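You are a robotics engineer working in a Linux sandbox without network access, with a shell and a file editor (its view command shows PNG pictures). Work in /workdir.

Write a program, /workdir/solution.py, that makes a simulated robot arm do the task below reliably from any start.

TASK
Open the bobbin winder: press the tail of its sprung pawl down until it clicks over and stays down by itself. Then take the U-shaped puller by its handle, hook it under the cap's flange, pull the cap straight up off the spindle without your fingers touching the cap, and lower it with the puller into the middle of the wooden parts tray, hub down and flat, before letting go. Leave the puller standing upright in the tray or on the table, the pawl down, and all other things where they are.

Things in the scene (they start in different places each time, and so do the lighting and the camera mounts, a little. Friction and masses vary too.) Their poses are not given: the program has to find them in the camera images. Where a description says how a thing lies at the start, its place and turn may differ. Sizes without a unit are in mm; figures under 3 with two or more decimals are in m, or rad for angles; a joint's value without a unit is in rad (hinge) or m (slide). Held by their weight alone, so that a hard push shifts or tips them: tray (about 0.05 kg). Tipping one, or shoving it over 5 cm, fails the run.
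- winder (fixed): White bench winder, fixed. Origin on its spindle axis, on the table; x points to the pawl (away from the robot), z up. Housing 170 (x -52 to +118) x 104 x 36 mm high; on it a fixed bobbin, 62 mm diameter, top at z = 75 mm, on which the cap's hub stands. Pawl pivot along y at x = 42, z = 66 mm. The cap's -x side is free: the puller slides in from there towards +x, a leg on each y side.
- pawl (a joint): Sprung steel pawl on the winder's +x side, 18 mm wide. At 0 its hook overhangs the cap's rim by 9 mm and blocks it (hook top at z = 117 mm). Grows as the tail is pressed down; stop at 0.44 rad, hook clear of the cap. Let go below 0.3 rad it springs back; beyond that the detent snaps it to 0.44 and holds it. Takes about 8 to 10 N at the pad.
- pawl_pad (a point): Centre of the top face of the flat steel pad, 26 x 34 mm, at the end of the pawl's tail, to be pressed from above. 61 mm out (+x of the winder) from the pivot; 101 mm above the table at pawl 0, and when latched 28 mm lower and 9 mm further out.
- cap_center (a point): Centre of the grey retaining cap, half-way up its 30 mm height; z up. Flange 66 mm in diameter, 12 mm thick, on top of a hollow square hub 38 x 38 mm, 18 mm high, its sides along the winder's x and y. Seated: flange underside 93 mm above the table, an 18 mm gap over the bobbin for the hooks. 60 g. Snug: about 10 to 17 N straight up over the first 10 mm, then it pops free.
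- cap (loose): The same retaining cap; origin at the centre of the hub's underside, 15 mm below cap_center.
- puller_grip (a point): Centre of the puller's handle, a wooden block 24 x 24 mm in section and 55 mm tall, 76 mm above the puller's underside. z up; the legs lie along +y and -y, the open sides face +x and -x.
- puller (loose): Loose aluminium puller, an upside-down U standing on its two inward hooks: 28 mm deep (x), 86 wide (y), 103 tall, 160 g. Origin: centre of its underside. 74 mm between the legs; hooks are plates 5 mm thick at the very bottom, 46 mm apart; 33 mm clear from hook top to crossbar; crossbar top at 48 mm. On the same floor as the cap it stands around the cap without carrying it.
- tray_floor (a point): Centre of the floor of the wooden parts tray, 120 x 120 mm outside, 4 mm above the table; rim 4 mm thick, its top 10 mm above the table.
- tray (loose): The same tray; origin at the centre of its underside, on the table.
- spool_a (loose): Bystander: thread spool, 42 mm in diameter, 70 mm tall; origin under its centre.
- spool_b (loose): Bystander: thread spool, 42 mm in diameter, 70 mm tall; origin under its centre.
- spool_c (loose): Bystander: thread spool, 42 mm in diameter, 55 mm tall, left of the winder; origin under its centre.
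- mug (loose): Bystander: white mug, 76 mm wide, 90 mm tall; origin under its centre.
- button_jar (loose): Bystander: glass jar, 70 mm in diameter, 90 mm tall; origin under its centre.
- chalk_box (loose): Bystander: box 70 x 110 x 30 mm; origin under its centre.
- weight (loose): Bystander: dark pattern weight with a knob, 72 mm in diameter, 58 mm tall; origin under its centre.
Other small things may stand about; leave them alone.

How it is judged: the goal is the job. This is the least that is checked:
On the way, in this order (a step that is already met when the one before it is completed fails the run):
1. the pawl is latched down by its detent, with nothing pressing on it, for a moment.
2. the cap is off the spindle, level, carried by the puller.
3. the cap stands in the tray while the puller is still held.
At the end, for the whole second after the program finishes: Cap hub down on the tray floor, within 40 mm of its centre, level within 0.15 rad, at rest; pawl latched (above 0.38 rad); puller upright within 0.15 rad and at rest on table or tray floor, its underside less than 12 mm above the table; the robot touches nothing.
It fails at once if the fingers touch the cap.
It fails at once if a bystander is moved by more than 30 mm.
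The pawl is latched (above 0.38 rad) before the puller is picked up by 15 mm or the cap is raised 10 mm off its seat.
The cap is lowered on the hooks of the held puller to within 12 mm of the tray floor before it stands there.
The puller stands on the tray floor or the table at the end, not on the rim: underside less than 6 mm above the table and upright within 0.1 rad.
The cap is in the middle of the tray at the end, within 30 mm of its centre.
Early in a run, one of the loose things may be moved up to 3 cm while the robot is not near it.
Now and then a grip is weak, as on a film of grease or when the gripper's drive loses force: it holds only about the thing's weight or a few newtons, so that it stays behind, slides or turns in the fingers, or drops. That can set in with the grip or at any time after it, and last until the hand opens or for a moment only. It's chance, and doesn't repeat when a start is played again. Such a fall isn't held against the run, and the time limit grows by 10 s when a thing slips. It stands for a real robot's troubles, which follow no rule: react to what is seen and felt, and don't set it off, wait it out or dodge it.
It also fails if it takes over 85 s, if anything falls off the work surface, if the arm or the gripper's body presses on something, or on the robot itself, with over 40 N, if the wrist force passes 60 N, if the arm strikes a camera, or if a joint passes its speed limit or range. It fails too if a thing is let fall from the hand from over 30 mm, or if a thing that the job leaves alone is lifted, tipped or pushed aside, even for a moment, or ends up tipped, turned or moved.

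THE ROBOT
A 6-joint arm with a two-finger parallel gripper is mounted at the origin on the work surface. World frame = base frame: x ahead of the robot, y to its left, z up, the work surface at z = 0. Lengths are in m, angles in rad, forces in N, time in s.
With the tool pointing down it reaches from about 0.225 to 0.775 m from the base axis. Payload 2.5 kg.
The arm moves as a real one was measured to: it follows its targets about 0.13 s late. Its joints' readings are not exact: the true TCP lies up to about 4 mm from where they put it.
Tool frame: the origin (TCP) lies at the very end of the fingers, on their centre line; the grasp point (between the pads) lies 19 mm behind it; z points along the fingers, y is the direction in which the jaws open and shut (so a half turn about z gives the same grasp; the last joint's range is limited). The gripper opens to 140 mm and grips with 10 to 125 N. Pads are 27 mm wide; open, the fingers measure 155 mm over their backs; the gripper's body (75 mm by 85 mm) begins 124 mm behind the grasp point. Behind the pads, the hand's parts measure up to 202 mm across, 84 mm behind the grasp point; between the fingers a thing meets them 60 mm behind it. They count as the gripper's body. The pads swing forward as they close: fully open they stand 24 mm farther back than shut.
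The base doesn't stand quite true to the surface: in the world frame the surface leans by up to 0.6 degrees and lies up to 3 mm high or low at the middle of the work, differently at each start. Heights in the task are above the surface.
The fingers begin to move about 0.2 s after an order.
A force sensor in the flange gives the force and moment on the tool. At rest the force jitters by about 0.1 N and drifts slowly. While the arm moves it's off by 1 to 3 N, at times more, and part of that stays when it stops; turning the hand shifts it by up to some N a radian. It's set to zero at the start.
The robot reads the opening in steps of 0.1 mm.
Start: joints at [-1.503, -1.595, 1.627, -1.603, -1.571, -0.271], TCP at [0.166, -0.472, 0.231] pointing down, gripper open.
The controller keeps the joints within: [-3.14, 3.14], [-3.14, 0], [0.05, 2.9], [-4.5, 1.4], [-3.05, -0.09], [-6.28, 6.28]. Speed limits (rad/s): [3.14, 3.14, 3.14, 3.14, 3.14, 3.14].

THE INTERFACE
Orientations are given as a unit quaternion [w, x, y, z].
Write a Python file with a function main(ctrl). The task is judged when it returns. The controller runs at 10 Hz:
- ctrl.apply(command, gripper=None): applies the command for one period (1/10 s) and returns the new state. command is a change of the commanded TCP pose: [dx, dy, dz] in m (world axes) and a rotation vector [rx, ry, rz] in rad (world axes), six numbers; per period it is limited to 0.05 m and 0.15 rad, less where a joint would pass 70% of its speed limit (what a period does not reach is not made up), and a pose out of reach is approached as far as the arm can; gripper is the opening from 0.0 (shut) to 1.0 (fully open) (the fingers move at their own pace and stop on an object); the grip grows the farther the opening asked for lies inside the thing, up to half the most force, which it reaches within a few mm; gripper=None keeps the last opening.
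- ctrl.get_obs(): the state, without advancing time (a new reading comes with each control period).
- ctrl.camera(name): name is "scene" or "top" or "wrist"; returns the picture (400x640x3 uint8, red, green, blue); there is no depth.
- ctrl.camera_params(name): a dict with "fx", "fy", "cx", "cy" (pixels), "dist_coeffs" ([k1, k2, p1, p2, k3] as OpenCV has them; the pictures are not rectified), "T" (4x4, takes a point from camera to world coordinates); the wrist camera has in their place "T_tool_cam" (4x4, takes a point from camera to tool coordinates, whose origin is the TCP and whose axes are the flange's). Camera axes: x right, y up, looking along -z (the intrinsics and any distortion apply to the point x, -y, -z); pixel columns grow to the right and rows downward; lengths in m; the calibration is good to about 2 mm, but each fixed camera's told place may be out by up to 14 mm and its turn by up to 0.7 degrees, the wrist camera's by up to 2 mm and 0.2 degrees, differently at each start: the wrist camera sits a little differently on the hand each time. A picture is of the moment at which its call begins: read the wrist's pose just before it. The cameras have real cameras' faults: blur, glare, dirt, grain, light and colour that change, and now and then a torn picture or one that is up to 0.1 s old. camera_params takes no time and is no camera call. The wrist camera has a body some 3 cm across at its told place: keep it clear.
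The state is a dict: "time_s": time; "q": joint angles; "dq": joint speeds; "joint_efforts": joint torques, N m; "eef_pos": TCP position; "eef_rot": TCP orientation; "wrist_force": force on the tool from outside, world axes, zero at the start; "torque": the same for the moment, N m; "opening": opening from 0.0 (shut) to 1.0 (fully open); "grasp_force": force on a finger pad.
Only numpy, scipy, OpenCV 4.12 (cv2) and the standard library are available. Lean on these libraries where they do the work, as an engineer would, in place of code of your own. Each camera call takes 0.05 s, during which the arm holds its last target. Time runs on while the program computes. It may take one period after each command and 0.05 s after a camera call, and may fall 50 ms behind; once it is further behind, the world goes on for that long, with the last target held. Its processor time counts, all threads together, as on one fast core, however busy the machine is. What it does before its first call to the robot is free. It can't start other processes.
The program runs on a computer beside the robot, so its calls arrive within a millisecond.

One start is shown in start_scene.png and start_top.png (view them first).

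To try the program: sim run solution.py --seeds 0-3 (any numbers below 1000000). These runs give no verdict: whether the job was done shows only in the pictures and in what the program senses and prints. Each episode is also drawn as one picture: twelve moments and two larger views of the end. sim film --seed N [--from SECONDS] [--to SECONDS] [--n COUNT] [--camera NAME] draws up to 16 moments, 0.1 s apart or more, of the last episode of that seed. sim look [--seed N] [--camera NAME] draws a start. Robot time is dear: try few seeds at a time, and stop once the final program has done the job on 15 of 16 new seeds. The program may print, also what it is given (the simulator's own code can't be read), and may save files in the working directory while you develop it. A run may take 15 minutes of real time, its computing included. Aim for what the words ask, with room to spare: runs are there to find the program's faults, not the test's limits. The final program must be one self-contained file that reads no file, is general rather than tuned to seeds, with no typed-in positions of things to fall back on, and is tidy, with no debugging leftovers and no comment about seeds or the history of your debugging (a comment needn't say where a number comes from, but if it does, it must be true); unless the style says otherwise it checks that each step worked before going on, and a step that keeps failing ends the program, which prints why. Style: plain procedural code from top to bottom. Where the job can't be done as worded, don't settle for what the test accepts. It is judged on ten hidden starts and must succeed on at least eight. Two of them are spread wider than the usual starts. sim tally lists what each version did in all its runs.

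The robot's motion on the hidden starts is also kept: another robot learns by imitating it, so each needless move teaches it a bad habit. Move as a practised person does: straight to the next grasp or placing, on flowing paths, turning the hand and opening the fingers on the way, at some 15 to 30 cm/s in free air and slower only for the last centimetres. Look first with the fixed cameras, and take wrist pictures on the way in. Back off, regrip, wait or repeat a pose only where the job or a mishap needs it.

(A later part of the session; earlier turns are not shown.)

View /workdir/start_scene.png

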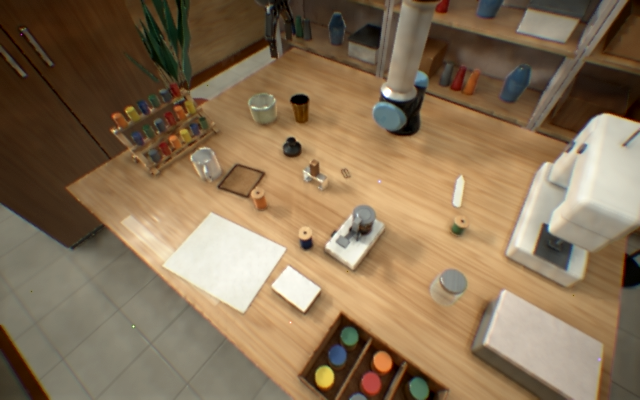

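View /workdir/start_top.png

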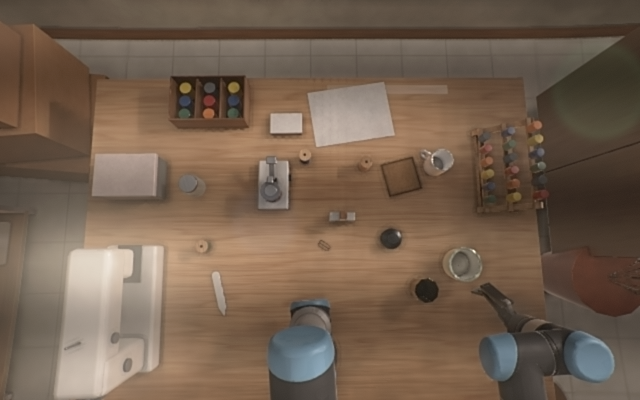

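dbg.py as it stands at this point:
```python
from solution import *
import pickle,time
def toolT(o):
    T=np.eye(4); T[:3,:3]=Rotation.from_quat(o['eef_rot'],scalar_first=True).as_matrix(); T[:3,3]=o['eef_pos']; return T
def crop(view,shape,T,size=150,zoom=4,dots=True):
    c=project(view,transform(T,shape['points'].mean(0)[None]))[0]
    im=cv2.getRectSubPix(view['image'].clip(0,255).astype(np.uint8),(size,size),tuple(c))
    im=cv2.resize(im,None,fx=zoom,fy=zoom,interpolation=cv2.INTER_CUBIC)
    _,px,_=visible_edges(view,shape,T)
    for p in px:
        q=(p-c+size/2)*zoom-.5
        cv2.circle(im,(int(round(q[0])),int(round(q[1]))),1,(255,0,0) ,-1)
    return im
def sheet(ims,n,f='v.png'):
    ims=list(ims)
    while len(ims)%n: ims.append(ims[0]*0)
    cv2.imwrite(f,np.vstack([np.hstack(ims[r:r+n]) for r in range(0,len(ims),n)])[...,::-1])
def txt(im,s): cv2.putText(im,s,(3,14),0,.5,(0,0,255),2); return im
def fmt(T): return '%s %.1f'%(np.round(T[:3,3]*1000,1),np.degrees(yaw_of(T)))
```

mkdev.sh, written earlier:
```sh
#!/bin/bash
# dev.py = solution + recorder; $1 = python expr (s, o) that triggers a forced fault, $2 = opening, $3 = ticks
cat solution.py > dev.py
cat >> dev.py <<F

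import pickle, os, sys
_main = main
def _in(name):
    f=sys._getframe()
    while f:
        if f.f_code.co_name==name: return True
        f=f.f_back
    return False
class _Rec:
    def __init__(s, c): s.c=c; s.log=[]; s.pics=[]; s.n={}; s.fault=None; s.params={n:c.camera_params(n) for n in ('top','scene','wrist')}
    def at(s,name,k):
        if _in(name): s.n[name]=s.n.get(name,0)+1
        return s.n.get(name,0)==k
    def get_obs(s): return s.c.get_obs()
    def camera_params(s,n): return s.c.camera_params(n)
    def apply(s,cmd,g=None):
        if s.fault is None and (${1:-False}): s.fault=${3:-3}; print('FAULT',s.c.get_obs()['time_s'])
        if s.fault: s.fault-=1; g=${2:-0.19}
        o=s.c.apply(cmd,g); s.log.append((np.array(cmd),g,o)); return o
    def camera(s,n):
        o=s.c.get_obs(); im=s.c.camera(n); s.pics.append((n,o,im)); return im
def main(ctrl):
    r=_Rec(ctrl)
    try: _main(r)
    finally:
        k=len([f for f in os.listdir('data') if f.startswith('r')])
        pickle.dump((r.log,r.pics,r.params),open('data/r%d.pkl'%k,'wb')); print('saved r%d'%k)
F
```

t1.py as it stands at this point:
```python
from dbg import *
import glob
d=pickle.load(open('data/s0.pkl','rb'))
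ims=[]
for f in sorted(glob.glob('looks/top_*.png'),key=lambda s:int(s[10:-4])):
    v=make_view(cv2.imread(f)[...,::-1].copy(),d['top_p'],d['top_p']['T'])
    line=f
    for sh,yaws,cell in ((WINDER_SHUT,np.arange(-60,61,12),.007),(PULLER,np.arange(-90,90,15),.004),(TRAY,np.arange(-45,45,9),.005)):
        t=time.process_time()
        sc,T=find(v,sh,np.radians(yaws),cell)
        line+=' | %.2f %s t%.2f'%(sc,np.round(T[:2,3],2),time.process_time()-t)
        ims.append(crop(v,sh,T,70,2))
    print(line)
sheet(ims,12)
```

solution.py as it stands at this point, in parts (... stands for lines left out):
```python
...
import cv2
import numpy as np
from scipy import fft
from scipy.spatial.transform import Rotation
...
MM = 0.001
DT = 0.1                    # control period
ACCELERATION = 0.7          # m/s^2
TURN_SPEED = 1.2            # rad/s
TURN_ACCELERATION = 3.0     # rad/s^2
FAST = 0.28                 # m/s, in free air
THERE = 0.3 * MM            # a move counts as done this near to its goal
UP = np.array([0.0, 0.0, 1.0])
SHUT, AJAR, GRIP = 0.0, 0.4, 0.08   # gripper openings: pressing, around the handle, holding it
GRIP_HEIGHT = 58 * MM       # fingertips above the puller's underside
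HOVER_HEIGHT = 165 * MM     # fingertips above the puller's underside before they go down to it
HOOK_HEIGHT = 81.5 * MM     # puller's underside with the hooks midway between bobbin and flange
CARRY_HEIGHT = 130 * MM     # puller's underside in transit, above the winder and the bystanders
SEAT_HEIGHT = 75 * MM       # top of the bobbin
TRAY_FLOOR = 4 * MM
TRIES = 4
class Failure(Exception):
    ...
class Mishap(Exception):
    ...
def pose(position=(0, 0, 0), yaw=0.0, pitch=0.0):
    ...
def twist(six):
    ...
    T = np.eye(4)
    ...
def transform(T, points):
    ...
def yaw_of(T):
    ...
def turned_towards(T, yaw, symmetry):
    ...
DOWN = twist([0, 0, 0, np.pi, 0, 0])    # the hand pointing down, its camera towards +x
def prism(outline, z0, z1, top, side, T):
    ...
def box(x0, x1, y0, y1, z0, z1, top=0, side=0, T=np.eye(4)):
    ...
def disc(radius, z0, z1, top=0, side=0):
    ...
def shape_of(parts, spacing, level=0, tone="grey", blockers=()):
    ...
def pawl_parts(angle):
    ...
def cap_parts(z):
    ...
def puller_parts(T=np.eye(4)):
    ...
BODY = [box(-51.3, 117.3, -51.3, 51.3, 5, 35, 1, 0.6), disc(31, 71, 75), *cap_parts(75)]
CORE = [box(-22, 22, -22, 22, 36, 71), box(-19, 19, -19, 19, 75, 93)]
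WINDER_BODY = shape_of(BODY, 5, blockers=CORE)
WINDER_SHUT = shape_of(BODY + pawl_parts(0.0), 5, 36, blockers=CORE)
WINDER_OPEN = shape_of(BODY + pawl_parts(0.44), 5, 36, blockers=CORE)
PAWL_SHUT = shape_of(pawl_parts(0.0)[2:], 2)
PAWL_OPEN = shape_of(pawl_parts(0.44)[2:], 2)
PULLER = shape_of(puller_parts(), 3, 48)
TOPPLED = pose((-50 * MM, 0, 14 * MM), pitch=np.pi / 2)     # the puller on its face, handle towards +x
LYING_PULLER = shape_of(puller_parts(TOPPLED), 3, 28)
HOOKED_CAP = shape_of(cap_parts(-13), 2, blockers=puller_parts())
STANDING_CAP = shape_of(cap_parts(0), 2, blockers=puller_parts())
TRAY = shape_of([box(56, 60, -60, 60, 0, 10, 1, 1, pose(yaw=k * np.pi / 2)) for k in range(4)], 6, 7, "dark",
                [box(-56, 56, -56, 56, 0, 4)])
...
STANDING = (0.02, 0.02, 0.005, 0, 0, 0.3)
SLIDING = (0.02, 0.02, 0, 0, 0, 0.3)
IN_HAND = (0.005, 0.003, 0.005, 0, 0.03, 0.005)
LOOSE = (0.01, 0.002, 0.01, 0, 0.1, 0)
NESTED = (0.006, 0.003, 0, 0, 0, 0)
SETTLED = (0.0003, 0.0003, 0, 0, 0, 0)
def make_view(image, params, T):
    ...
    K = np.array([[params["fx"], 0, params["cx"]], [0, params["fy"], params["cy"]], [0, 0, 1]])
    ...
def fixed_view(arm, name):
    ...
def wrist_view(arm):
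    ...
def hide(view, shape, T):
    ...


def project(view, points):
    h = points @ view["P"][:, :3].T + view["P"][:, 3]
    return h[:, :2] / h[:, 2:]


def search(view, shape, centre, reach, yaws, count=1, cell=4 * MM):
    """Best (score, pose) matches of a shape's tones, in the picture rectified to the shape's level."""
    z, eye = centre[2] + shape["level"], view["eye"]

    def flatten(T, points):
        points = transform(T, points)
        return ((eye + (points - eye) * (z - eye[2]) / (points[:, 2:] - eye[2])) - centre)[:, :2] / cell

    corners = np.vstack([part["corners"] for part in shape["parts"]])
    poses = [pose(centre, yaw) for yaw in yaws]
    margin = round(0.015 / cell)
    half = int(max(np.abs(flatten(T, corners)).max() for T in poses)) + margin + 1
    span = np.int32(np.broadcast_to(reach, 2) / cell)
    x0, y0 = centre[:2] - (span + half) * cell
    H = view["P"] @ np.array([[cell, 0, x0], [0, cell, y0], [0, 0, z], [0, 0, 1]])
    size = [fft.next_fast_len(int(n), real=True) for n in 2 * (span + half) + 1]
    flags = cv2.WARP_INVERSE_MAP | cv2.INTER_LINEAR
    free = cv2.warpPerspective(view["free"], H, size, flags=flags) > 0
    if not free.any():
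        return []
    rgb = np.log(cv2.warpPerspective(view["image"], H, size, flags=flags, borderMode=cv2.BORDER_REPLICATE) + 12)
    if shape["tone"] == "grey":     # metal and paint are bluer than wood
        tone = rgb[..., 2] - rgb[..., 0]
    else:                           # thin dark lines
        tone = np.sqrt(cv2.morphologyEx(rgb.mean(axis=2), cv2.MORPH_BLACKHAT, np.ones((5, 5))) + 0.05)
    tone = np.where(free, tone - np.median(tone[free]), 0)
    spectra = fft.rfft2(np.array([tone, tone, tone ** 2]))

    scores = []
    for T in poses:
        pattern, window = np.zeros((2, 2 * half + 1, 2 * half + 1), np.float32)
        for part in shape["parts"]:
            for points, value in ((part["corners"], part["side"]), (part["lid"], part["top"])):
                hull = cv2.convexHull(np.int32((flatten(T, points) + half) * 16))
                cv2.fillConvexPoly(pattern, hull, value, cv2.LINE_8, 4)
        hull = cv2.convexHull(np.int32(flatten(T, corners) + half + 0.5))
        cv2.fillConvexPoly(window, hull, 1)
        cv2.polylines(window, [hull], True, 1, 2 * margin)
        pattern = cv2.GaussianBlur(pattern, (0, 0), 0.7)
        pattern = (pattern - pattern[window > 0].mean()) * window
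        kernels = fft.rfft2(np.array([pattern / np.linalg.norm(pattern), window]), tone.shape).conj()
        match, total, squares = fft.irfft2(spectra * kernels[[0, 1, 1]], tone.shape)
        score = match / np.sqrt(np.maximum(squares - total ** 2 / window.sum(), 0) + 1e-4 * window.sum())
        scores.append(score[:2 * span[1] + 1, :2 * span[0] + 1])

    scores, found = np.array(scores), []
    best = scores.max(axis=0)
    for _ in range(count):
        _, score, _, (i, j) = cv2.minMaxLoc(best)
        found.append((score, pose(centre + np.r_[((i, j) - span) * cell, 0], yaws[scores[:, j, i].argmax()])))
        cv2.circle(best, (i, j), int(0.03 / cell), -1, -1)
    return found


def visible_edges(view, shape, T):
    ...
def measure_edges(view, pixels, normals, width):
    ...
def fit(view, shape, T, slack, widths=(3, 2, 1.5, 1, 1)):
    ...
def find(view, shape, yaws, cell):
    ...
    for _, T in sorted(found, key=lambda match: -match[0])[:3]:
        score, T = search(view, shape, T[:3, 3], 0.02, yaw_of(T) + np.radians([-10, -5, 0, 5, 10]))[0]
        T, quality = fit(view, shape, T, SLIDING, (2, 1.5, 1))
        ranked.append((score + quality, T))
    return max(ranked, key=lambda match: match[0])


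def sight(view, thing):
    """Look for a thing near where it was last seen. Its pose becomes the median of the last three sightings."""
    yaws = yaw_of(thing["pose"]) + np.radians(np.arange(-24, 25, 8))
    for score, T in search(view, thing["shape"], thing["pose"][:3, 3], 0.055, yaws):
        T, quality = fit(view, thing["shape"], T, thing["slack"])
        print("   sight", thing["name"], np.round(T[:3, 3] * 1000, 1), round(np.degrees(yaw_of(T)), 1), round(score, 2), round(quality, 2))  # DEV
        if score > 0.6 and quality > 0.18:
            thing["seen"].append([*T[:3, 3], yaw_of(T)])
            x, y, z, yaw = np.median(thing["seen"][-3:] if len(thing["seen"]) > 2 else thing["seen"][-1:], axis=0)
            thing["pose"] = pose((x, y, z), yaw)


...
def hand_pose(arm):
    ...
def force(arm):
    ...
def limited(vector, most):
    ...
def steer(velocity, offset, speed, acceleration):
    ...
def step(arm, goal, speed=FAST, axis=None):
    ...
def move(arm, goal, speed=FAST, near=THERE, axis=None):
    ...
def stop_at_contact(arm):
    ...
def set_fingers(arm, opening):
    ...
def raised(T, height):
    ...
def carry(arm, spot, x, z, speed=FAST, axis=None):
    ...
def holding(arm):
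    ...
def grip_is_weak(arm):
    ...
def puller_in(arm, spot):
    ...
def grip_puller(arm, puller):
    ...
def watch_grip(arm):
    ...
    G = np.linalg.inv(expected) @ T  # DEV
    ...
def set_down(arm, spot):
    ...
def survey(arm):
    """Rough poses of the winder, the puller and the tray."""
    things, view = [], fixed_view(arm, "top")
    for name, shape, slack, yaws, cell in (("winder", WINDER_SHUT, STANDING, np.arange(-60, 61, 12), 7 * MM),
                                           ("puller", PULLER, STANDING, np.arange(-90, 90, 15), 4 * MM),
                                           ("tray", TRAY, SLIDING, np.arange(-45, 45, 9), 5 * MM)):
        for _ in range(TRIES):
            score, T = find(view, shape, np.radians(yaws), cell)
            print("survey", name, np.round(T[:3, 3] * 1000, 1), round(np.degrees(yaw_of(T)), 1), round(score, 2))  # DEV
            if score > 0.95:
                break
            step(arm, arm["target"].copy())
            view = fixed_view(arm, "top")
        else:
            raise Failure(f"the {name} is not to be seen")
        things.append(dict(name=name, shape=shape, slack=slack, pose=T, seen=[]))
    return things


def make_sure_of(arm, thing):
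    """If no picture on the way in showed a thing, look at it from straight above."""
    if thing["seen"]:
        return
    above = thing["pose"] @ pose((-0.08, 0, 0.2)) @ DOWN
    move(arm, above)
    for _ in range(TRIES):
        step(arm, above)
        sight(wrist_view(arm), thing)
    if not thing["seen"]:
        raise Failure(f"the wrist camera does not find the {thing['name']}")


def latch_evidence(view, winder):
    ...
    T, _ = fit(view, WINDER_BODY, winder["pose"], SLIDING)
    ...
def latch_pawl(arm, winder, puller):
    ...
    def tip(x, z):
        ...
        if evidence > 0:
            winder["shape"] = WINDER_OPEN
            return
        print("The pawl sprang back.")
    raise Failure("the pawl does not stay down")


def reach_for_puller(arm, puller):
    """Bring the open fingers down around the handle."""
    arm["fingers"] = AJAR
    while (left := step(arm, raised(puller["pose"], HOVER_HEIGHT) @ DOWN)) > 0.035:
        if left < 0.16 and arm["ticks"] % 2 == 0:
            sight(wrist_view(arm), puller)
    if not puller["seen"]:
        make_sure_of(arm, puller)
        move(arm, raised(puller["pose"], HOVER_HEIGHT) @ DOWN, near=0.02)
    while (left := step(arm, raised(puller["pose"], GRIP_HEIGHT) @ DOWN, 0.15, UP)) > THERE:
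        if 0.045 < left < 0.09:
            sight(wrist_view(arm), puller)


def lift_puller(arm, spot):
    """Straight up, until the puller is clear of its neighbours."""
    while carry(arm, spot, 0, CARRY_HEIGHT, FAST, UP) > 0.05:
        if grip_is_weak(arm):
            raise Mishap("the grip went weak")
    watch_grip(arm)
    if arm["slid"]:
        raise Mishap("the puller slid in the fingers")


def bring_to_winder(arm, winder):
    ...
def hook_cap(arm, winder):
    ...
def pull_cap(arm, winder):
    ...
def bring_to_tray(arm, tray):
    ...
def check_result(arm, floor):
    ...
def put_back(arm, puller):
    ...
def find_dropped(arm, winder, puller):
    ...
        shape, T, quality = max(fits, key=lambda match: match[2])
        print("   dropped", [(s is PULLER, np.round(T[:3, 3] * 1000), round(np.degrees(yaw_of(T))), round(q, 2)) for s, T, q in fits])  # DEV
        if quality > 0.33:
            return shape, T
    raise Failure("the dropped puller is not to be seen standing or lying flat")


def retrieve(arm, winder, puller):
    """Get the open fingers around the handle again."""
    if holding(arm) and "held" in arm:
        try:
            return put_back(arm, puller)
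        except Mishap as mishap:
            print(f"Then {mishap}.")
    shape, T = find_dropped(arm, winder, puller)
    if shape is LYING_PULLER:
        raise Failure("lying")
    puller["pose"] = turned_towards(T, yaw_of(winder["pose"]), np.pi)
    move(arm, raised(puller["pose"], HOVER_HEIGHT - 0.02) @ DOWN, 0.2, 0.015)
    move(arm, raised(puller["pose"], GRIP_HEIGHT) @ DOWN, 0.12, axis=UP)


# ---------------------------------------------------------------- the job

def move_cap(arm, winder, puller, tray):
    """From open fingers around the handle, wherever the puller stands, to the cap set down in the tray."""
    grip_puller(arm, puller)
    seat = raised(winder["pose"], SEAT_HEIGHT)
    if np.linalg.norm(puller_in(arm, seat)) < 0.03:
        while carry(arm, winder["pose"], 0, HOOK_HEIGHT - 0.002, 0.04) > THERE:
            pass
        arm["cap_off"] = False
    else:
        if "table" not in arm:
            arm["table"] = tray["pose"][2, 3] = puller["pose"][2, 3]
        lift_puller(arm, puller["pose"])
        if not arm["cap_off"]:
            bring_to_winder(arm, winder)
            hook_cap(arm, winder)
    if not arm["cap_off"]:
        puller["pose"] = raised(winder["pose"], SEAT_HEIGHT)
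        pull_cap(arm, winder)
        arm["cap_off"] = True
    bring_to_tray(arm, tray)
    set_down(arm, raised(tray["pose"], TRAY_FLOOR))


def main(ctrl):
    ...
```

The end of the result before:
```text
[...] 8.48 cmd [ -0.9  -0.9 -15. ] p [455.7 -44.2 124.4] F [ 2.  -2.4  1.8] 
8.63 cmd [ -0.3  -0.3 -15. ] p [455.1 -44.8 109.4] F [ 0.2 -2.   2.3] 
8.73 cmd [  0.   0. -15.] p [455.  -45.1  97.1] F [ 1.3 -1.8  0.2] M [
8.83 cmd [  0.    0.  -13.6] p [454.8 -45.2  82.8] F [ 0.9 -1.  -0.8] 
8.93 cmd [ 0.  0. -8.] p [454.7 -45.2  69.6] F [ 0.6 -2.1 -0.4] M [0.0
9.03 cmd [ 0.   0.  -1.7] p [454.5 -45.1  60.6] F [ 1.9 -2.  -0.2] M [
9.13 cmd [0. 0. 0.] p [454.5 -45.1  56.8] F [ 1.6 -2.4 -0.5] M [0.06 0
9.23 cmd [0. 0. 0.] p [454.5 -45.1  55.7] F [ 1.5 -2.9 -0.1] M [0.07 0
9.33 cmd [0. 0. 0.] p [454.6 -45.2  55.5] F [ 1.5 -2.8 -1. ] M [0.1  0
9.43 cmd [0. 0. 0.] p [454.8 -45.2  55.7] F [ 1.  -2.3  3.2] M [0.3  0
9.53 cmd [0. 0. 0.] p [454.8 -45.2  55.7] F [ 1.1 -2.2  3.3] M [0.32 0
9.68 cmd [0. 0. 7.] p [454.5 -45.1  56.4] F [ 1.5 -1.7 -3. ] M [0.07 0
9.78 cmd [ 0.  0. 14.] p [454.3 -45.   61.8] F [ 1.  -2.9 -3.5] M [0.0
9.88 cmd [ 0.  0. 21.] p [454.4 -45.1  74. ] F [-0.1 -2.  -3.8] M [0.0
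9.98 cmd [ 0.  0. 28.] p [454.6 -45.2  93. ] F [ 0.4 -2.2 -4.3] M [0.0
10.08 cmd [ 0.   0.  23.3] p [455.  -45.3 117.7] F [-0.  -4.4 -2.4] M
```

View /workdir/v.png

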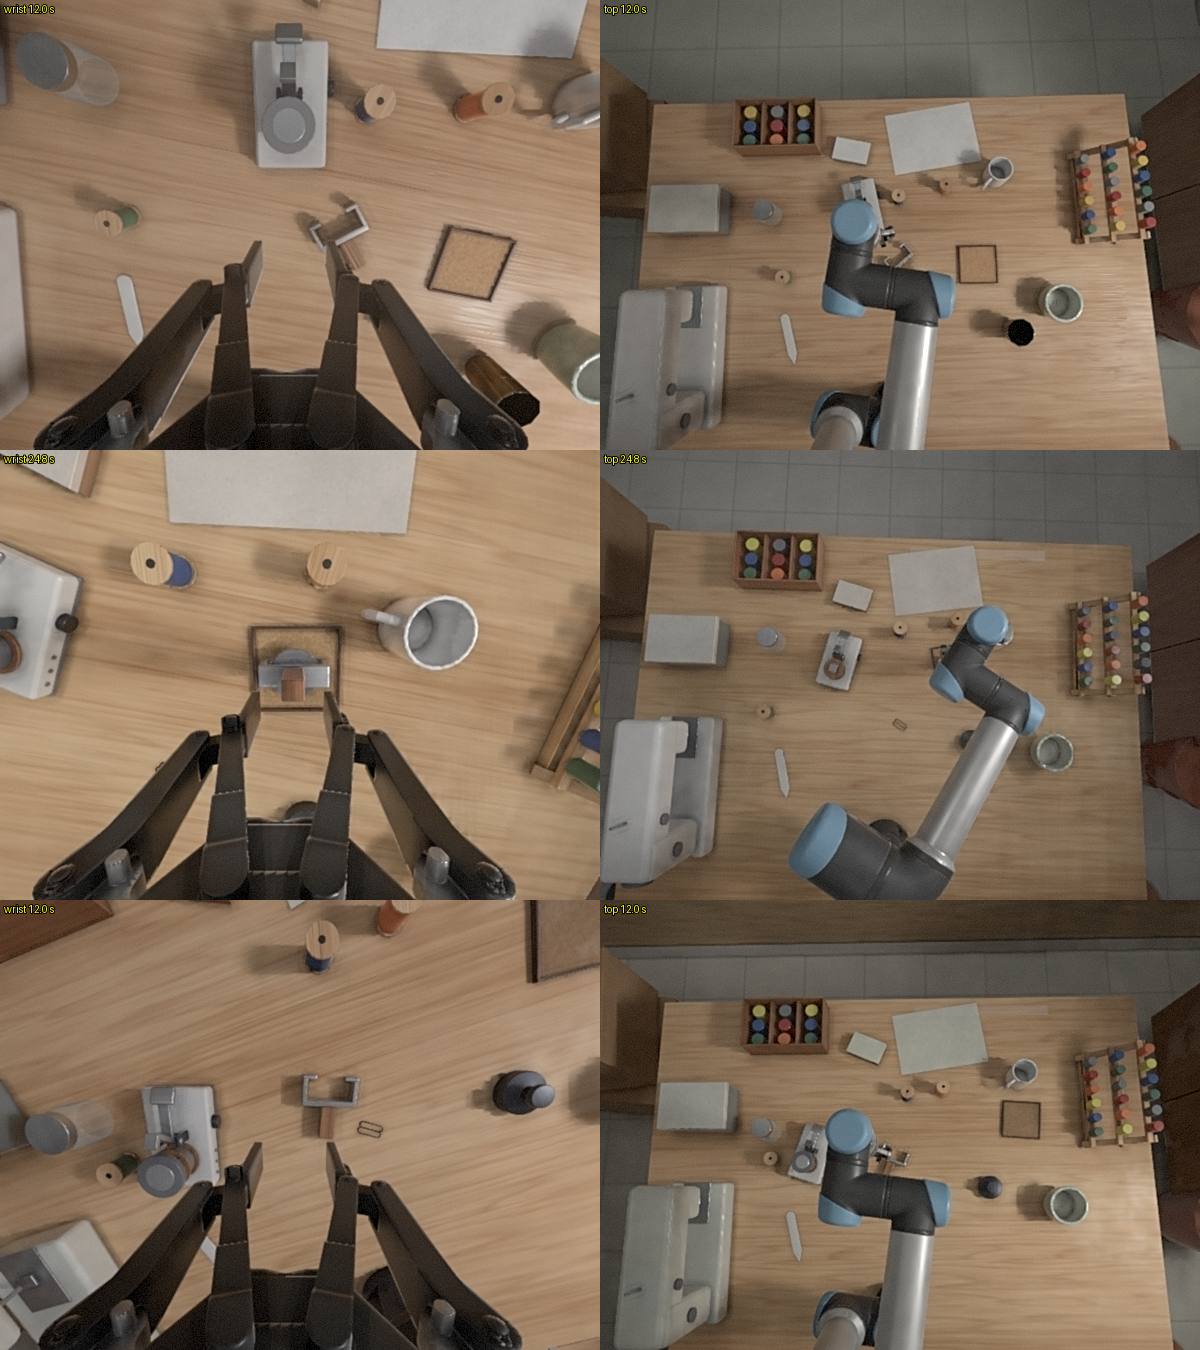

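```bash
cd /workdir; python3 - <<'E'
s=open('solution.py').read()
def rep(a,b):
    global s
    assert s.count(a)==1,a
    s=s.replace(a,b)
rep("score > 0.6 and quality > 0.18","quality > 0.18 and score + quality > 0.92")
a=s.index('def reach_for_puller'); b=s.index('def lift_puller')
s=s[:a]+'''def reach_for_puller(arm, puller):
    """Bring the open fingers down around the handle, passing its top only when lined up on it."""
    arm["fingers"] = AJAR
    while (left := step(arm, raised(puller["pose"], HOVER_HEIGHT) @ DOWN)) > 0.035:
        if left < 0.16 and arm["ticks"] % 2 == 0:
            sight(wrist_view(arm), puller)
    while (left := step(arm, raised(puller["pose"], 0.12) @ DOWN, 0.15, UP)) > THERE:
        sight(wrist_view(arm), puller)
        if len(puller["seen"]) > 2 and left < 0.025 and np.hypot(*(puller["pose"] - arm["target"])[:2, 3]) < 0.004:
            break
    if not puller["seen"]:
        make_sure_of(arm, puller)
        move(arm, raised(puller["pose"], 0.13) @ DOWN, 0.2, 0.005)
    move(arm, raised(puller["pose"], GRIP_HEIGHT) @ DOWN, 0.15, axis=UP)


'''+s[b:]
rep('''    things, view = [], fixed_view(arm, "top")
''','''    things = []
    view = arm["overview"] = fixed_view(arm, "top")
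''')
rep('''def search(view''','''def rectify(view, layer, corner, cell, size):
    """A layer of the view, resampled on a level grid: x along the columns, y down the rows."""
    H = view["P"] @ np.array([[cell, 0, corner[0]], [0, cell, corner[1]], [0, 0, corner[2]], [0, 0, 1]])
    return cv2.warpPerspective(view[layer], H, size, flags=cv2.WARP_INVERSE_MAP | cv2.INTER_LINEAR,
                               borderMode=cv2.BORDER_REPLICATE)


def search(view''')
rep('''    x0, y0 = centre[:2] - (span + half) * cell
    H = view["P"] @ np.array([[cell, 0, x0], [0, cell, y0], [0, 0, z], [0, 0, 1]])
    size = [fft.next_fast_len(int(n), real=True) for n in 2 * (span + half) + 1]
    flags = cv2.WARP_INVERSE_MAP | cv2.INTER_LINEAR
    free = cv2.warpPerspective(view["free"], H, size, flags=flags) > 0
''','''    grid = ((*(centre[:2] - (span + half) * cell), z), cell,
            [fft.next_fast_len(int(n), real=True) for n in 2 * (span + half) + 1])
    free = rectify(view, "free", *grid) > 0
''')
rep('''cv2.warpPerspective(view["image"], H, size, flags=flags, borderMode=cv2.BORDER_REPLICATE) + 12''','''rectify(view, "image", *grid) + 12''')
rep('''def sight(view''','''def bare_spot(view):
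    """The place within easy reach that has the fewest edges around it."""
    corner, cell = np.array([0.1, -0.7, 0.0]), 5 * MM
    rgb = cv2.GaussianBlur(np.log(rectify(view, "image", corner, cell, (150, 280)) + 12), (0, 0), 1)
    edges = cv2.morphologyEx(rgb, cv2.MORPH_GRADIENT, np.ones((3, 3))).max(axis=2)
    clutter = cv2.GaussianBlur(np.float32(edges > 3.5 * np.median(edges)), (0, 0), 0.06 / cell)
    y, x = np.indices(clutter.shape) * cell + corner[1::-1, None, None]
    best = np.argmin(np.where((np.abs(np.hypot(x, y) - 0.48) < 0.1) & (np.abs(y) < 0.35), clutter, np.inf))
    return np.array([x.flat[best], y.flat[best], 0.0])


def sight(view''')
a=s.index('def retrieve('); b=s.index('# ---------------------------------------------------------------- the job')
s=s[:a]+'''def take_lying(arm, lying, hold, frame, spot):
    """Grip the lying puller with the hand at a hold, and put it down with the given frame of it on a spot."""
    move(arm, lying @ hold, 0.08, axis=UP)
    set_fingers(arm, GRIP)
    arm["held"] = np.linalg.inv(hold) @ frame
    move(arm, raised(arm["target"], CARRY_HEIGHT), 0.2, 0.03, UP)
    while carry(arm, spot, 0, CARRY_HEIGHT, 0.2) > 0.005:
        pass
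    set_down(arm, spot)


def stand_up(arm, lying):
    """Stand the toppled puller on a bare part of the table; returns its pose there.

    It is first laid across the arm's reach. There the hand has room to take it leaning
    45 degrees one way, and to set it down leaning 45 degrees the other.
    """
    place = bare_spot(arm["overview"]) + arm["table"] * UP
    spot = turned_towards(pose(place, np.arctan2(place[1], place[0]) + np.pi / 2), yaw_of(lying), np.pi)
    upright, leaning = pose((30 * MM, 0, 7 * MM), np.pi) @ DOWN, pose((20 * MM, 0, 14 * MM), np.pi, -np.pi / 4) @ DOWN
    above = raised(lying @ upright, 0.13)
    move(arm, above, 0.2)
    step(arm, above)
    lying, _ = fit(wrist_view(arm), LYING_PULLER, lying, STANDING)
    take_lying(arm, lying, upright, np.eye(4), spot)
    take_lying(arm, spot, leaning, TOPPLED, spot)
    move(arm, raised(arm["target"] @ pose((0, 0, -0.06)), 0.06), 0.2, 0.02)
    return spot


def retrieve(arm, winder, puller):
    """Get the open fingers around the handle again."""
    if holding(arm):
        return put_back(arm, puller)
    shape, T = find_dropped(arm, winder, puller)
    if shape is LYING_PULLER:
        if arm["cap_off"]:
            raise Failure("the puller toppled and lost the cap")
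        T = stand_up(arm, T)
    puller.update(pose=turned_towards(T, yaw_of(winder["pose"]), np.pi), seen=[])
    if shape is LYING_PULLER:
        return reach_for_puller(arm, puller)
    move(arm, raised(puller["pose"], HOVER_HEIGHT - 0.02) @ DOWN, 0.2, 0.015)
    move(arm, raised(puller["pose"], GRIP_HEIGHT) @ DOWN, 0.12, axis=UP)


'''+s[b:]
rep('''        for _ in range(TRIES):
            try:
                move_cap(arm, winder, puller, tray)
                break
            except Mishap as mishap:
                print(f"At {arm['state']['time_s']:.1f} s {mishap}; taking a new grip.")
                retrieve(arm, winder, puller)
''','''        arm["table"] = puller["pose"][2, 3]
        for attempt in range(TRIES + 1):
            try:
                if attempt:
                    retrieve(arm, winder, puller)
                move_cap(arm, winder, puller, tray)
                break
            except Mishap as mishap:
                print(f"At {arm['state']['time_s']:.1f} s {mishap}.")
''')
rep('''        if "table" not in arm:
            arm["table"] = tray["pose"][2, 3] = puller["pose"][2, 3]
''','''        if not arm["cap_off"]:
            tray["pose"][2, 3] = puller["pose"][2, 3]
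''')
open('solution.py','w').write(s)
E
cat > t5.py <<'E'
from dbg import *
d=pickle.load(open('data/s0.pkl','rb'))
ims=[]
for s in range(2,26):
    im=cv2.imread('looks/top_%d.png'%s)[...,::-1].copy()
    v=make_view(im,d['top_p'],d['top_p']['T'])
    p=bare_spot(v); q=project(v,p[None])[0]
    cv2.circle(im,tuple(np.int32(q)),30,(255,0,0),1); ims.append(im[90:330,140:500])
sheet(ims,5)
E
python3 t5.py
./mkdev.sh "s.at('bring_to_winder',5)"; sim run dev.py --seeds 11 > o1.txt;  grep -v "cap T\|pull " o1.txt
./mkdev.sh "s.at('bring_to_tray',8)"; sim run dev.py --seeds 12-14 > o1.txt;  grep -v "pull \|sight\|survey" o1.txt
```

View /workdir/v.png

```text
seed 11: ran (26.25 s, 0.2 s of it while the program computed)
  peaks (forces smoothed over 0.04 s; joint_speed as a share of its limit): {'wrist_N': 14.38, 'joint_speed': 0.26}
  printed:
    survey winder [410.5 275.1   0. ] -18.0 1.49
    survey puller [536.1 -62.9   0. ] -22.8 1.2
    survey tray [ 547.6 -393.3    0. ] -4.0 1.27
       sight winder [424.5 282.4  -3.9] -17.7 0.86 0.41
       sight winder [424.2 283.2  -4.9] -18.4 0.89 0.4
       sight winder [424.5 280.6  -3.1] -18.6 0.89 0.37
       sight winder [423.5 281.8  -6. ] -18.3 0.71 0.36
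       pawl 0.53 0.18
       pawl 0.57 0.19
       sight puller [556.9 -84.7  -2.1] -20.7 0.83 0.41
       sight puller [556.4 -82.8  -3. ] -23.2 0.8 0.34
       sight puller [556.5 -82.5  -2.4] -25.0 0.8 0.26
       sight puller [557.9 -81.3  -1.2] -23.5 0.86 0.32
       sight puller [556.9 -81.2  -2.7] -24.5 0.84 0.4
       hand 8.2 [ 0.3 -1.  -0.5] [ 0.  -0.3 -0. ] 0.52 61.26312017440796
       hand 8.75 [-0.5  0.   0.2] [-0.   0.1  0. ] 0.47 60.825111865997314
       hand 9.2 [0.2 0.1 0.2] [-0.  -0.3 -0. ] 0.52 60.83611607551575
    FAULT 9.25
       hand 9.65 [ 0.7  0.  -0.2] [ 0.   0.1 -0. ] 0.08 0.0
    At 9.8 s the puller left the fingers.
       dropped [(True, array([415., 285.,  70.]), -21, 0.19), (True, array([415., 285.,  70.]), -21, 0.19), (True, array([421., 281.,  70.]), -19, 0.15), (True, array([430., 277.,  71.]), -20, 0.15), (True, array([486.,   6.,  -2.]), 166, 0.56), (True, array([466.,  40.,  -3.]), 77, 0.24), (True, array([450., -20.,  -2.]), 77, 0.19), (True, array([499.,  59.,  -2.]), 167, 0.33), (False, array([501.,   1.,  -0.]), -14, 0.21), (False, array([474., 201.,  -3.]), -109, 0.15), (False, array([469.,   9.,  -1.]), 169, 0.13), (False, array([469.,  57.,  -3.]), 76, 0.2)]
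       hand 13.25 [ 0.8 -1.1 -0.9] [ 0.  -0.9  0. ] 0.53 60.828970281590955
       hand 13.8 [-0.4 -0.   0.3] [ 0.  -0.6  0. ] 0.47 60.54102074156617
       hand 13.95 [-0.2 -0.  -0.1] [ 0.  -0.6  0. ] 0.54 60.56079314168528
       hand 14.4 [ 0.1  0.1 -0.3] [ 0.  -0.7  0. ] 0.55 60.58805192134969
       hand 14.85 [ 0.2 -0.   0.1] [ 0.  -0.9  0. ] 0.56 60.57656817098177
       hand 15.8 [ 0.1 -0.   0.3] [ 0.  -0.8  0. ] 0.56 60.59483289716809
       sight winder [424.4 281.9  -5.1] -18.5 0.95 0.69
       hand 15.95 [ 0.1 -0.   0.3] [ 0.  -0.8  0. ] 0.56 60.59822602537679
       sight winder [424.6 281.8  -4.9] -18.5 0.95 0.68
       hand 16.1 [-0.2 -0.   0.3] [ 0.  -0.6  0. ] 0.54 60.602409220100526
       sight winder [424.6 281.8  -4.6] -18.6 0.95 0.69
       hand 17.95 [-0.6 -0.2 -0.7] [ 0.  -0.3  0. ] 0.46 61.111608933933894
       hand 18.2 [-0.4 -0.2 -0.7] [ 0.  -0.5  0. ] 0.47 61.11289335472975
       hand 18.55 [ 0.1 -0.1 -0.6] [ 0.  -0.8  0. ] 0.46 61.053407307372254
       hand 18.9 [-0.3  0.8 -1.5] [ 0.  -0.8  0. ] 0.47 61.09029713465134
       hand 19.25 [-1.1  0.8 -2.5] [-0.   0.1  0. ] 0.52 61.097988653527864
       hand 19.6 [-1.1  0.8 -2.9] [-0. -0.  0.] 0.53 61.104301673804
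       hand 19.95 [-1.   0.2 -2.3] [ 0.  -0.4  0. ] 0.53 61.10356137560302
       hand 20.3 [ 1.1 -0.9  2.2] [ 0.  -0.5  0. ] 0.54 61.12724731970957
       sight tray [ 564.5 -393.9   -3. ] -3.3 0.82 0.43
       hand 20.65 [-0.   0.3 -2.3] [ 0.  -0.8  0.1] 0.55 61.130510954935744
       sight tray [ 565.2 -394.1   -3. ] -4.8 0.84 0.35
       hand 21.0 [-0.1  0.3 -2.3] [ 0.  -0.9  0.1] 0.55 61.222276446569595
       sight tray [ 562.1 -394.6   -3. ] -4.2 0.86 0.25
       hand 21.35 [-0.2  0.3 -1.9] [ 0.  -0.9  0.1] 0.56 61.208077887313266
       sight tray [ 565.6 -395.4   -3. ] -4.3 0.78 0.34
       touch [ 0.4 -0.2 -3. ]
       end [ 1.2 -1.2  0.8] 0.48 [ 0.  -1.9  0.8] 0.52
    Done: the pawl is latched, and the cap and the puller stand in the tray.
    saved r12
seed 11 drawn, picture: /workdir/pics/film_16_11.png
1 run
seed 12: ran (26.43 s, 0.28 s of it while the program computed)
  peaks (forces smoothed over 0.04 s; joint_speed as a share of its limit): {'wrist_N': 16.75, 'joint_speed': 0.22}
  printed:
       pawl 0.62 0.2
       pawl 0.67 0.21
       hand 8.275 [ 1.4 -0.1  5.7] [ 0.  -0.6  0. ] 0.57 61.10307812690735
    At 8.4 s the grip went weak.
       touch [ 0.8 -0.1 -0.8]
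       hand 10.675 [1.2 0.1 1.8] [ 0.  -0.6 -0. ] 0.64 61.16459369659424
       hand 11.225 [ 0.2 -0.   0.8] [ 0.  -0.6 -0. ] 0.64 60.83353042602539
       hand 11.675 [ 0.4 -0.   0.7] [ 0.  -0.6 -0. ] 0.65 60.827836990356445
       hand 12.125 [ 0.1 -0.   0.2] [ 0.  -0.4  0. ] 0.71 60.846794843673706
       hand 12.575 [-0.  -0.1  0.2] [ 0.  -0.3  0. ] 0.67 60.87929964065552
       hand 13.425 [ 0.1 -0.2 -3.7] [ 0.  -0.4 -0. ] 0.61 65.70050954818726
       hand 13.575 [ 0.1 -0.2 -3.7] [ 0.  -0.4 -0. ] 0.59 65.70213675498962
       hand 13.725 [-0.3 -0.2 -3.7] [ 0.  -0.1 -0. ] 0.55 65.71186780929565
       hand 15.575 [-0.3 -0.1 -1.1] [ 0.  -0.5  0. ] 0.53 65.69451570510864
       hand 15.825 [-0.  -0.1 -0.9] [ 0.  -0.7  0. ] 0.58 65.69663643836975
       cap True
       hand 16.175 [-0.2  0.  -0.6] [-0.  -0.3 -0. ] 0.6 65.69785594940186
       cap True
       hand 16.525 [ 0.1 -0.  -0.3] [ 0.  -0.5 -0. ] 0.63 65.72893738746643
       cap True
    FAULT 16.675
       hand 16.875 [ 0.1  0.  -0. ] [ 0.  -0.6  0. ] 0.62 65.75823426246643
       cap True
       hand 17.225 [ 1.6 -0.1 -0.3] [ 0.  -0.1  0. ] 0.13 0.0
       cap True
    At 17.4 s the puller left the fingers.
       dropped [(True, array([557., 209.,  78.]), -11, 0.14), (True, array([562., 208.,  77.]), -9, 0.17), (True, array([568., 207.,  77.]), -11, 0.16), (True, array([572., 206.,  77.]), -14, 0.16), (True, array([474., -32.,  -3.]), 167, 0.67), (True, array([452.,   5.,  -5.]), 75, 0.29), (True, array([440., -52.,  -5.]), 79, 0.33), (True, array([419.,  55.,  -5.]), 173, 0.03), (False, array([497., -12.,  -5.]), 21, 0.19), (False, array([488., -60.,  -5.]), -40, 0.17), (False, array([502., -37.,  -6.]), -6, 0.28), (False, array([356., -71.,  -5.]), 111, 0.08)]
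       hand 20.5333 [ 0.5 -0.3  3.5] [ 0.  -0.5 -0. ] 0.54 61.21186852455139
       hand 21.0833 [0.5 0.1 1.6] [-0.  -0.5 -0. ] 0.54 61.63391590118408
       hand 21.0833 [0.7 0.2 2. ] [-0.  -0.6 -0. ] 0.56 61.63391590118408
       cap True
       hand 21.4833 [0.4 0.1 1.3] [ 0.  -0.6 -0. ] 0.58 61.63936257362366
       cap True
       hand 21.8333 [ 0.2 -0.   0.7] [ 0.  -0.6 -0. ] 0.58 61.63998484611511
       cap True
       touch [-0.  -0.   1.1]
       end [-1.3  0.5 -1.1] 0.54 [ 0.5  3.5 -1.1] 0.66
    Done: the pawl is latched, and the cap and the puller stand in the tray.
    saved r15
seed 13: ran (24.82 s, 0.23 s of it while the program computed)
  peaks (forces smoothed over 0.04 s; joint_speed as a share of its limit): {'wrist_N': 22.27, 'joint_speed': 0.27}
  printed:
       pawl 0.47 0.23
       pawl 0.54 0.21
       hand 8.9 [ 0.4 -1.2  3.5] [-0. -0. -0.] 0.51 61.25209093093872
       hand 9.45 [ 0.1 -0.3  0.7] [-0.  -0.1 -0. ] 0.66 60.83441376686096
       hand 9.6 [ 0.  -0.1  0.1] [ 0. -0. -0.] 0.68 60.84327220916748
       hand 10.05 [ 0.2 -0.2  0.5] [-0.  -0.1 -0. ] 0.68 60.850703716278076
       hand 10.5 [ 0.2 -0.2  0.4] [-0.  -0.1 -0. ] 0.69 60.84906220436096
       hand 10.95 [ 0.1 -0.2  0.1] [-0.  -0.4 -0. ] 0.65 60.87402820587158
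       hand 11.4 [ 0.2 -0.   0.2] [-0.  -0.4 -0. ] 0.73 60.8918023109436
       hand 11.85 [0.2 0.  0.2] [-0.  -0.3 -0. ] 0.71 60.900914669036865
       hand 12.6 [0.2 0.1 0.1] [-0.  -0.3 -0. ] 0.68 60.903332233428955
       hand 12.75 [0.  0.1 0.1] [-0.  -0.3 -0. ] 0.66 60.90340733528137
       hand 12.9 [-0.1  0.1 -0. ] [-0.  -0.2 -0. ] 0.65 60.90366840362549
       hand 14.75 [-0.1  0.  -0.6] [-0.  -0.4 -0. ] 0.55 61.429710388183594
       hand 15.0 [-0.   0.  -0.3] [-0.  -0.4 -0. ] 0.58 61.469846963882446
       cap True
       hand 15.35 [-0.1 -0.1  0.1] [ 0.  -0.1  0. ] 0.59 61.484044790267944
       cap True
       hand 15.7 [ 0.  -0.1 -0.1] [-0.  -0.3 -0. ] 0.61 61.50434374809265
       cap True
    FAULT 15.85
       hand 16.05 [-0.  -0.1 -0.2] [-0.  -0.4 -0. ] 0.63 61.54310703277588
       cap True
       hand 16.4 [ -2.4   1.6 -39.6] [ 0.   3.5 -0. ] 0.19 0.0
       cap True
    At 16.6 s the puller left the fingers.
       dropped [(True, array([512., 133.,  77.]), -6, 0.08), (True, array([519., 134.,  77.]), -4, 0.12), (True, array([524., 131.,  78.]), -10, 0.14), (True, array([530., 132.,  76.]), -14, 0.12), (True, array([ 542., -109.,   -3.]), 161, 0.69), (True, array([628., -18.,  -3.]), 62, 0.09), (True, array([637., -55.,  -3.]), 141, 0.11), (True, array([ 370., -188.,   -3.]), 38, 0.42), (False, array([ 511., -138.,   -2.]), -140, 0.18), (False, array([639.,   4.,  -3.]), -173, 0.1), (False, array([ 589., -218.,   -3.]), -13, 0.21), (False, array([ 384., -192.,   -3.]), 161, 0.18)]
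       hand 19.675 [-0.2 -1.2  3.8] [ 0.  -0.2 -0. ] 0.69 61.25568866729736
       hand 20.225 [ 0.1 -0.   1.1] [ 0.  0. -0.] 0.7 61.693135499954224
       hand 20.225 [ 0.  -0.   0.5] [ 0. -0. -0.] 0.72 61.693135499954224
       cap False
       hand 20.625 [ 0.  -0.1  0.3] [ 0.   0.2 -0. ] 0.68 61.6208553314209
       cap False
       touch [ 0.2 -0.2  6.9]
       end [-0.9 -2.8 -0.1] 0.52 [ 0.7 -3.3 -0.1] 0.36
    Done: the pawl is latched, and the cap and the puller stand in the tray.
    saved r14
seed 14: ran (21.85 s, 0.35 s of it while the program computed)
  peaks (forces smoothed over 0.04 s; joint_speed as a share of its limit): {'wrist_N': 18.07, 'joint_speed': 0.23}
  printed:
       pawl 0.59 0.2
       pawl 0.53 0.2
       hand 7.4333 [-0.1 -0.7  2.3] [ 0.  -0.3  0. ] 0.62 61.102133989334106
       hand 7.9833 [0.3 0.  0.6] [ 0.  -0.4  0. ] 0.63 60.78669548034668
       hand 8.1333 [0.3 0.1 0.7] [-0.  -0.3  0. ] 0.63 60.781288146972656
       hand 8.5833 [0.3 0.2 1.2] [ 0.  -0.3  0. ] 0.67 60.75926899909973
       hand 9.0333 [0.2 0.1 0.7] [ 0.  -0.4  0. ] 0.63 60.77883839607239
       hand 9.7833 [ 0.1 -0.   0.3] [ 0.  -0.4  0. ] 0.64 60.79969525337219
       hand 9.9333 [-0.1  0.   0.1] [ 0.  -0.2  0. ] 0.66 60.80158352851868
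       hand 10.0833 [-0.3 -0.  -0.1] [ 0.  -0.1  0. ] 0.66 60.801132917404175
       hand 11.9333 [ 0.1  0.  -0.2] [ 0.  -0.6  0. ] 0.59 61.27269744873047
       hand 12.1833 [ 0.   0.  -0.1] [ 0.  -0.4  0. ] 0.58 61.272865533828735
       cap True
       hand 12.5333 [-0.1 -0.  -0. ] [ 0.  -0.3  0. ] 0.6 61.333876848220825
       cap True
       hand 12.8833 [ 0.2 -0.  -0.1] [ 0.  -0.5  0. ] 0.6 61.42354130744934
       cap True
    FAULT 13.0333
       hand 13.2333 [ 0.  -0.1 -0.4] [-0.  -0.6  0. ] 0.6 61.47802233695984
       cap True
       hand 13.5833 [  2.3  -1.9 -29.1] [-0.   0.3 -0. ] 0.26 0.0
       cap True
    At 13.7 s the puller left the fingers.
       dropped [(True, array([429.,  82.,  76.]), 14, 0.09), (True, array([438.,  84.,  76.]), 14, 0.13), (True, array([442.,  84.,  77.]), 13, 0.12), (True, array([445.,  86.,  76.]), 19, 0.17), (True, array([ 495., -159.,   -1.]), 9, 0.46), (True, array([635., -75.,  -2.]), 123, 0.09), (True, array([634., -43.,  -1.]), 62, 0.09), (True, array([ 463., -121.,   -2.]), 80, 0.22), (False, array([ 387., -205.,   -2.]), -74, 0.1), (False, array([ 516., -160.,   -2.]), -2, 0.21), (False, array([ 549., -276.,   -2.]), 107, 0.14), (False, array([ 585., -191.,   -2.]), -162, 0.28)]
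       hand 16.75 [ 0.9 -2.   3.8] [-0.  -0.9  0. ] 0.56 62.26353378966451
       hand 17.3 [0.2 0.3 0.5] [-0.  -0.9  0. ] 0.59 60.843393474351615
       hand 17.3 [-0.   0.1  0.1] [-0.  -0.8  0. ] 0.6 60.843393474351615
       cap False
       touch [ 0.2 -0.3  6.6]
       end [-1.5  2.8 -1.7] 0.47 [-8.6  3.3 -1.7] 0.41
    Done: the pawl is latched, and the cap and the puller stand in the tray.
    saved r13
seed 12 drawn, picture: /workdir/pics/film_19_12.png
seed 13 drawn, picture: /workdir/pics/film_19_13.png
seed 14 drawn, picture: /workdir/pics/film_19_14.png
3 run
```

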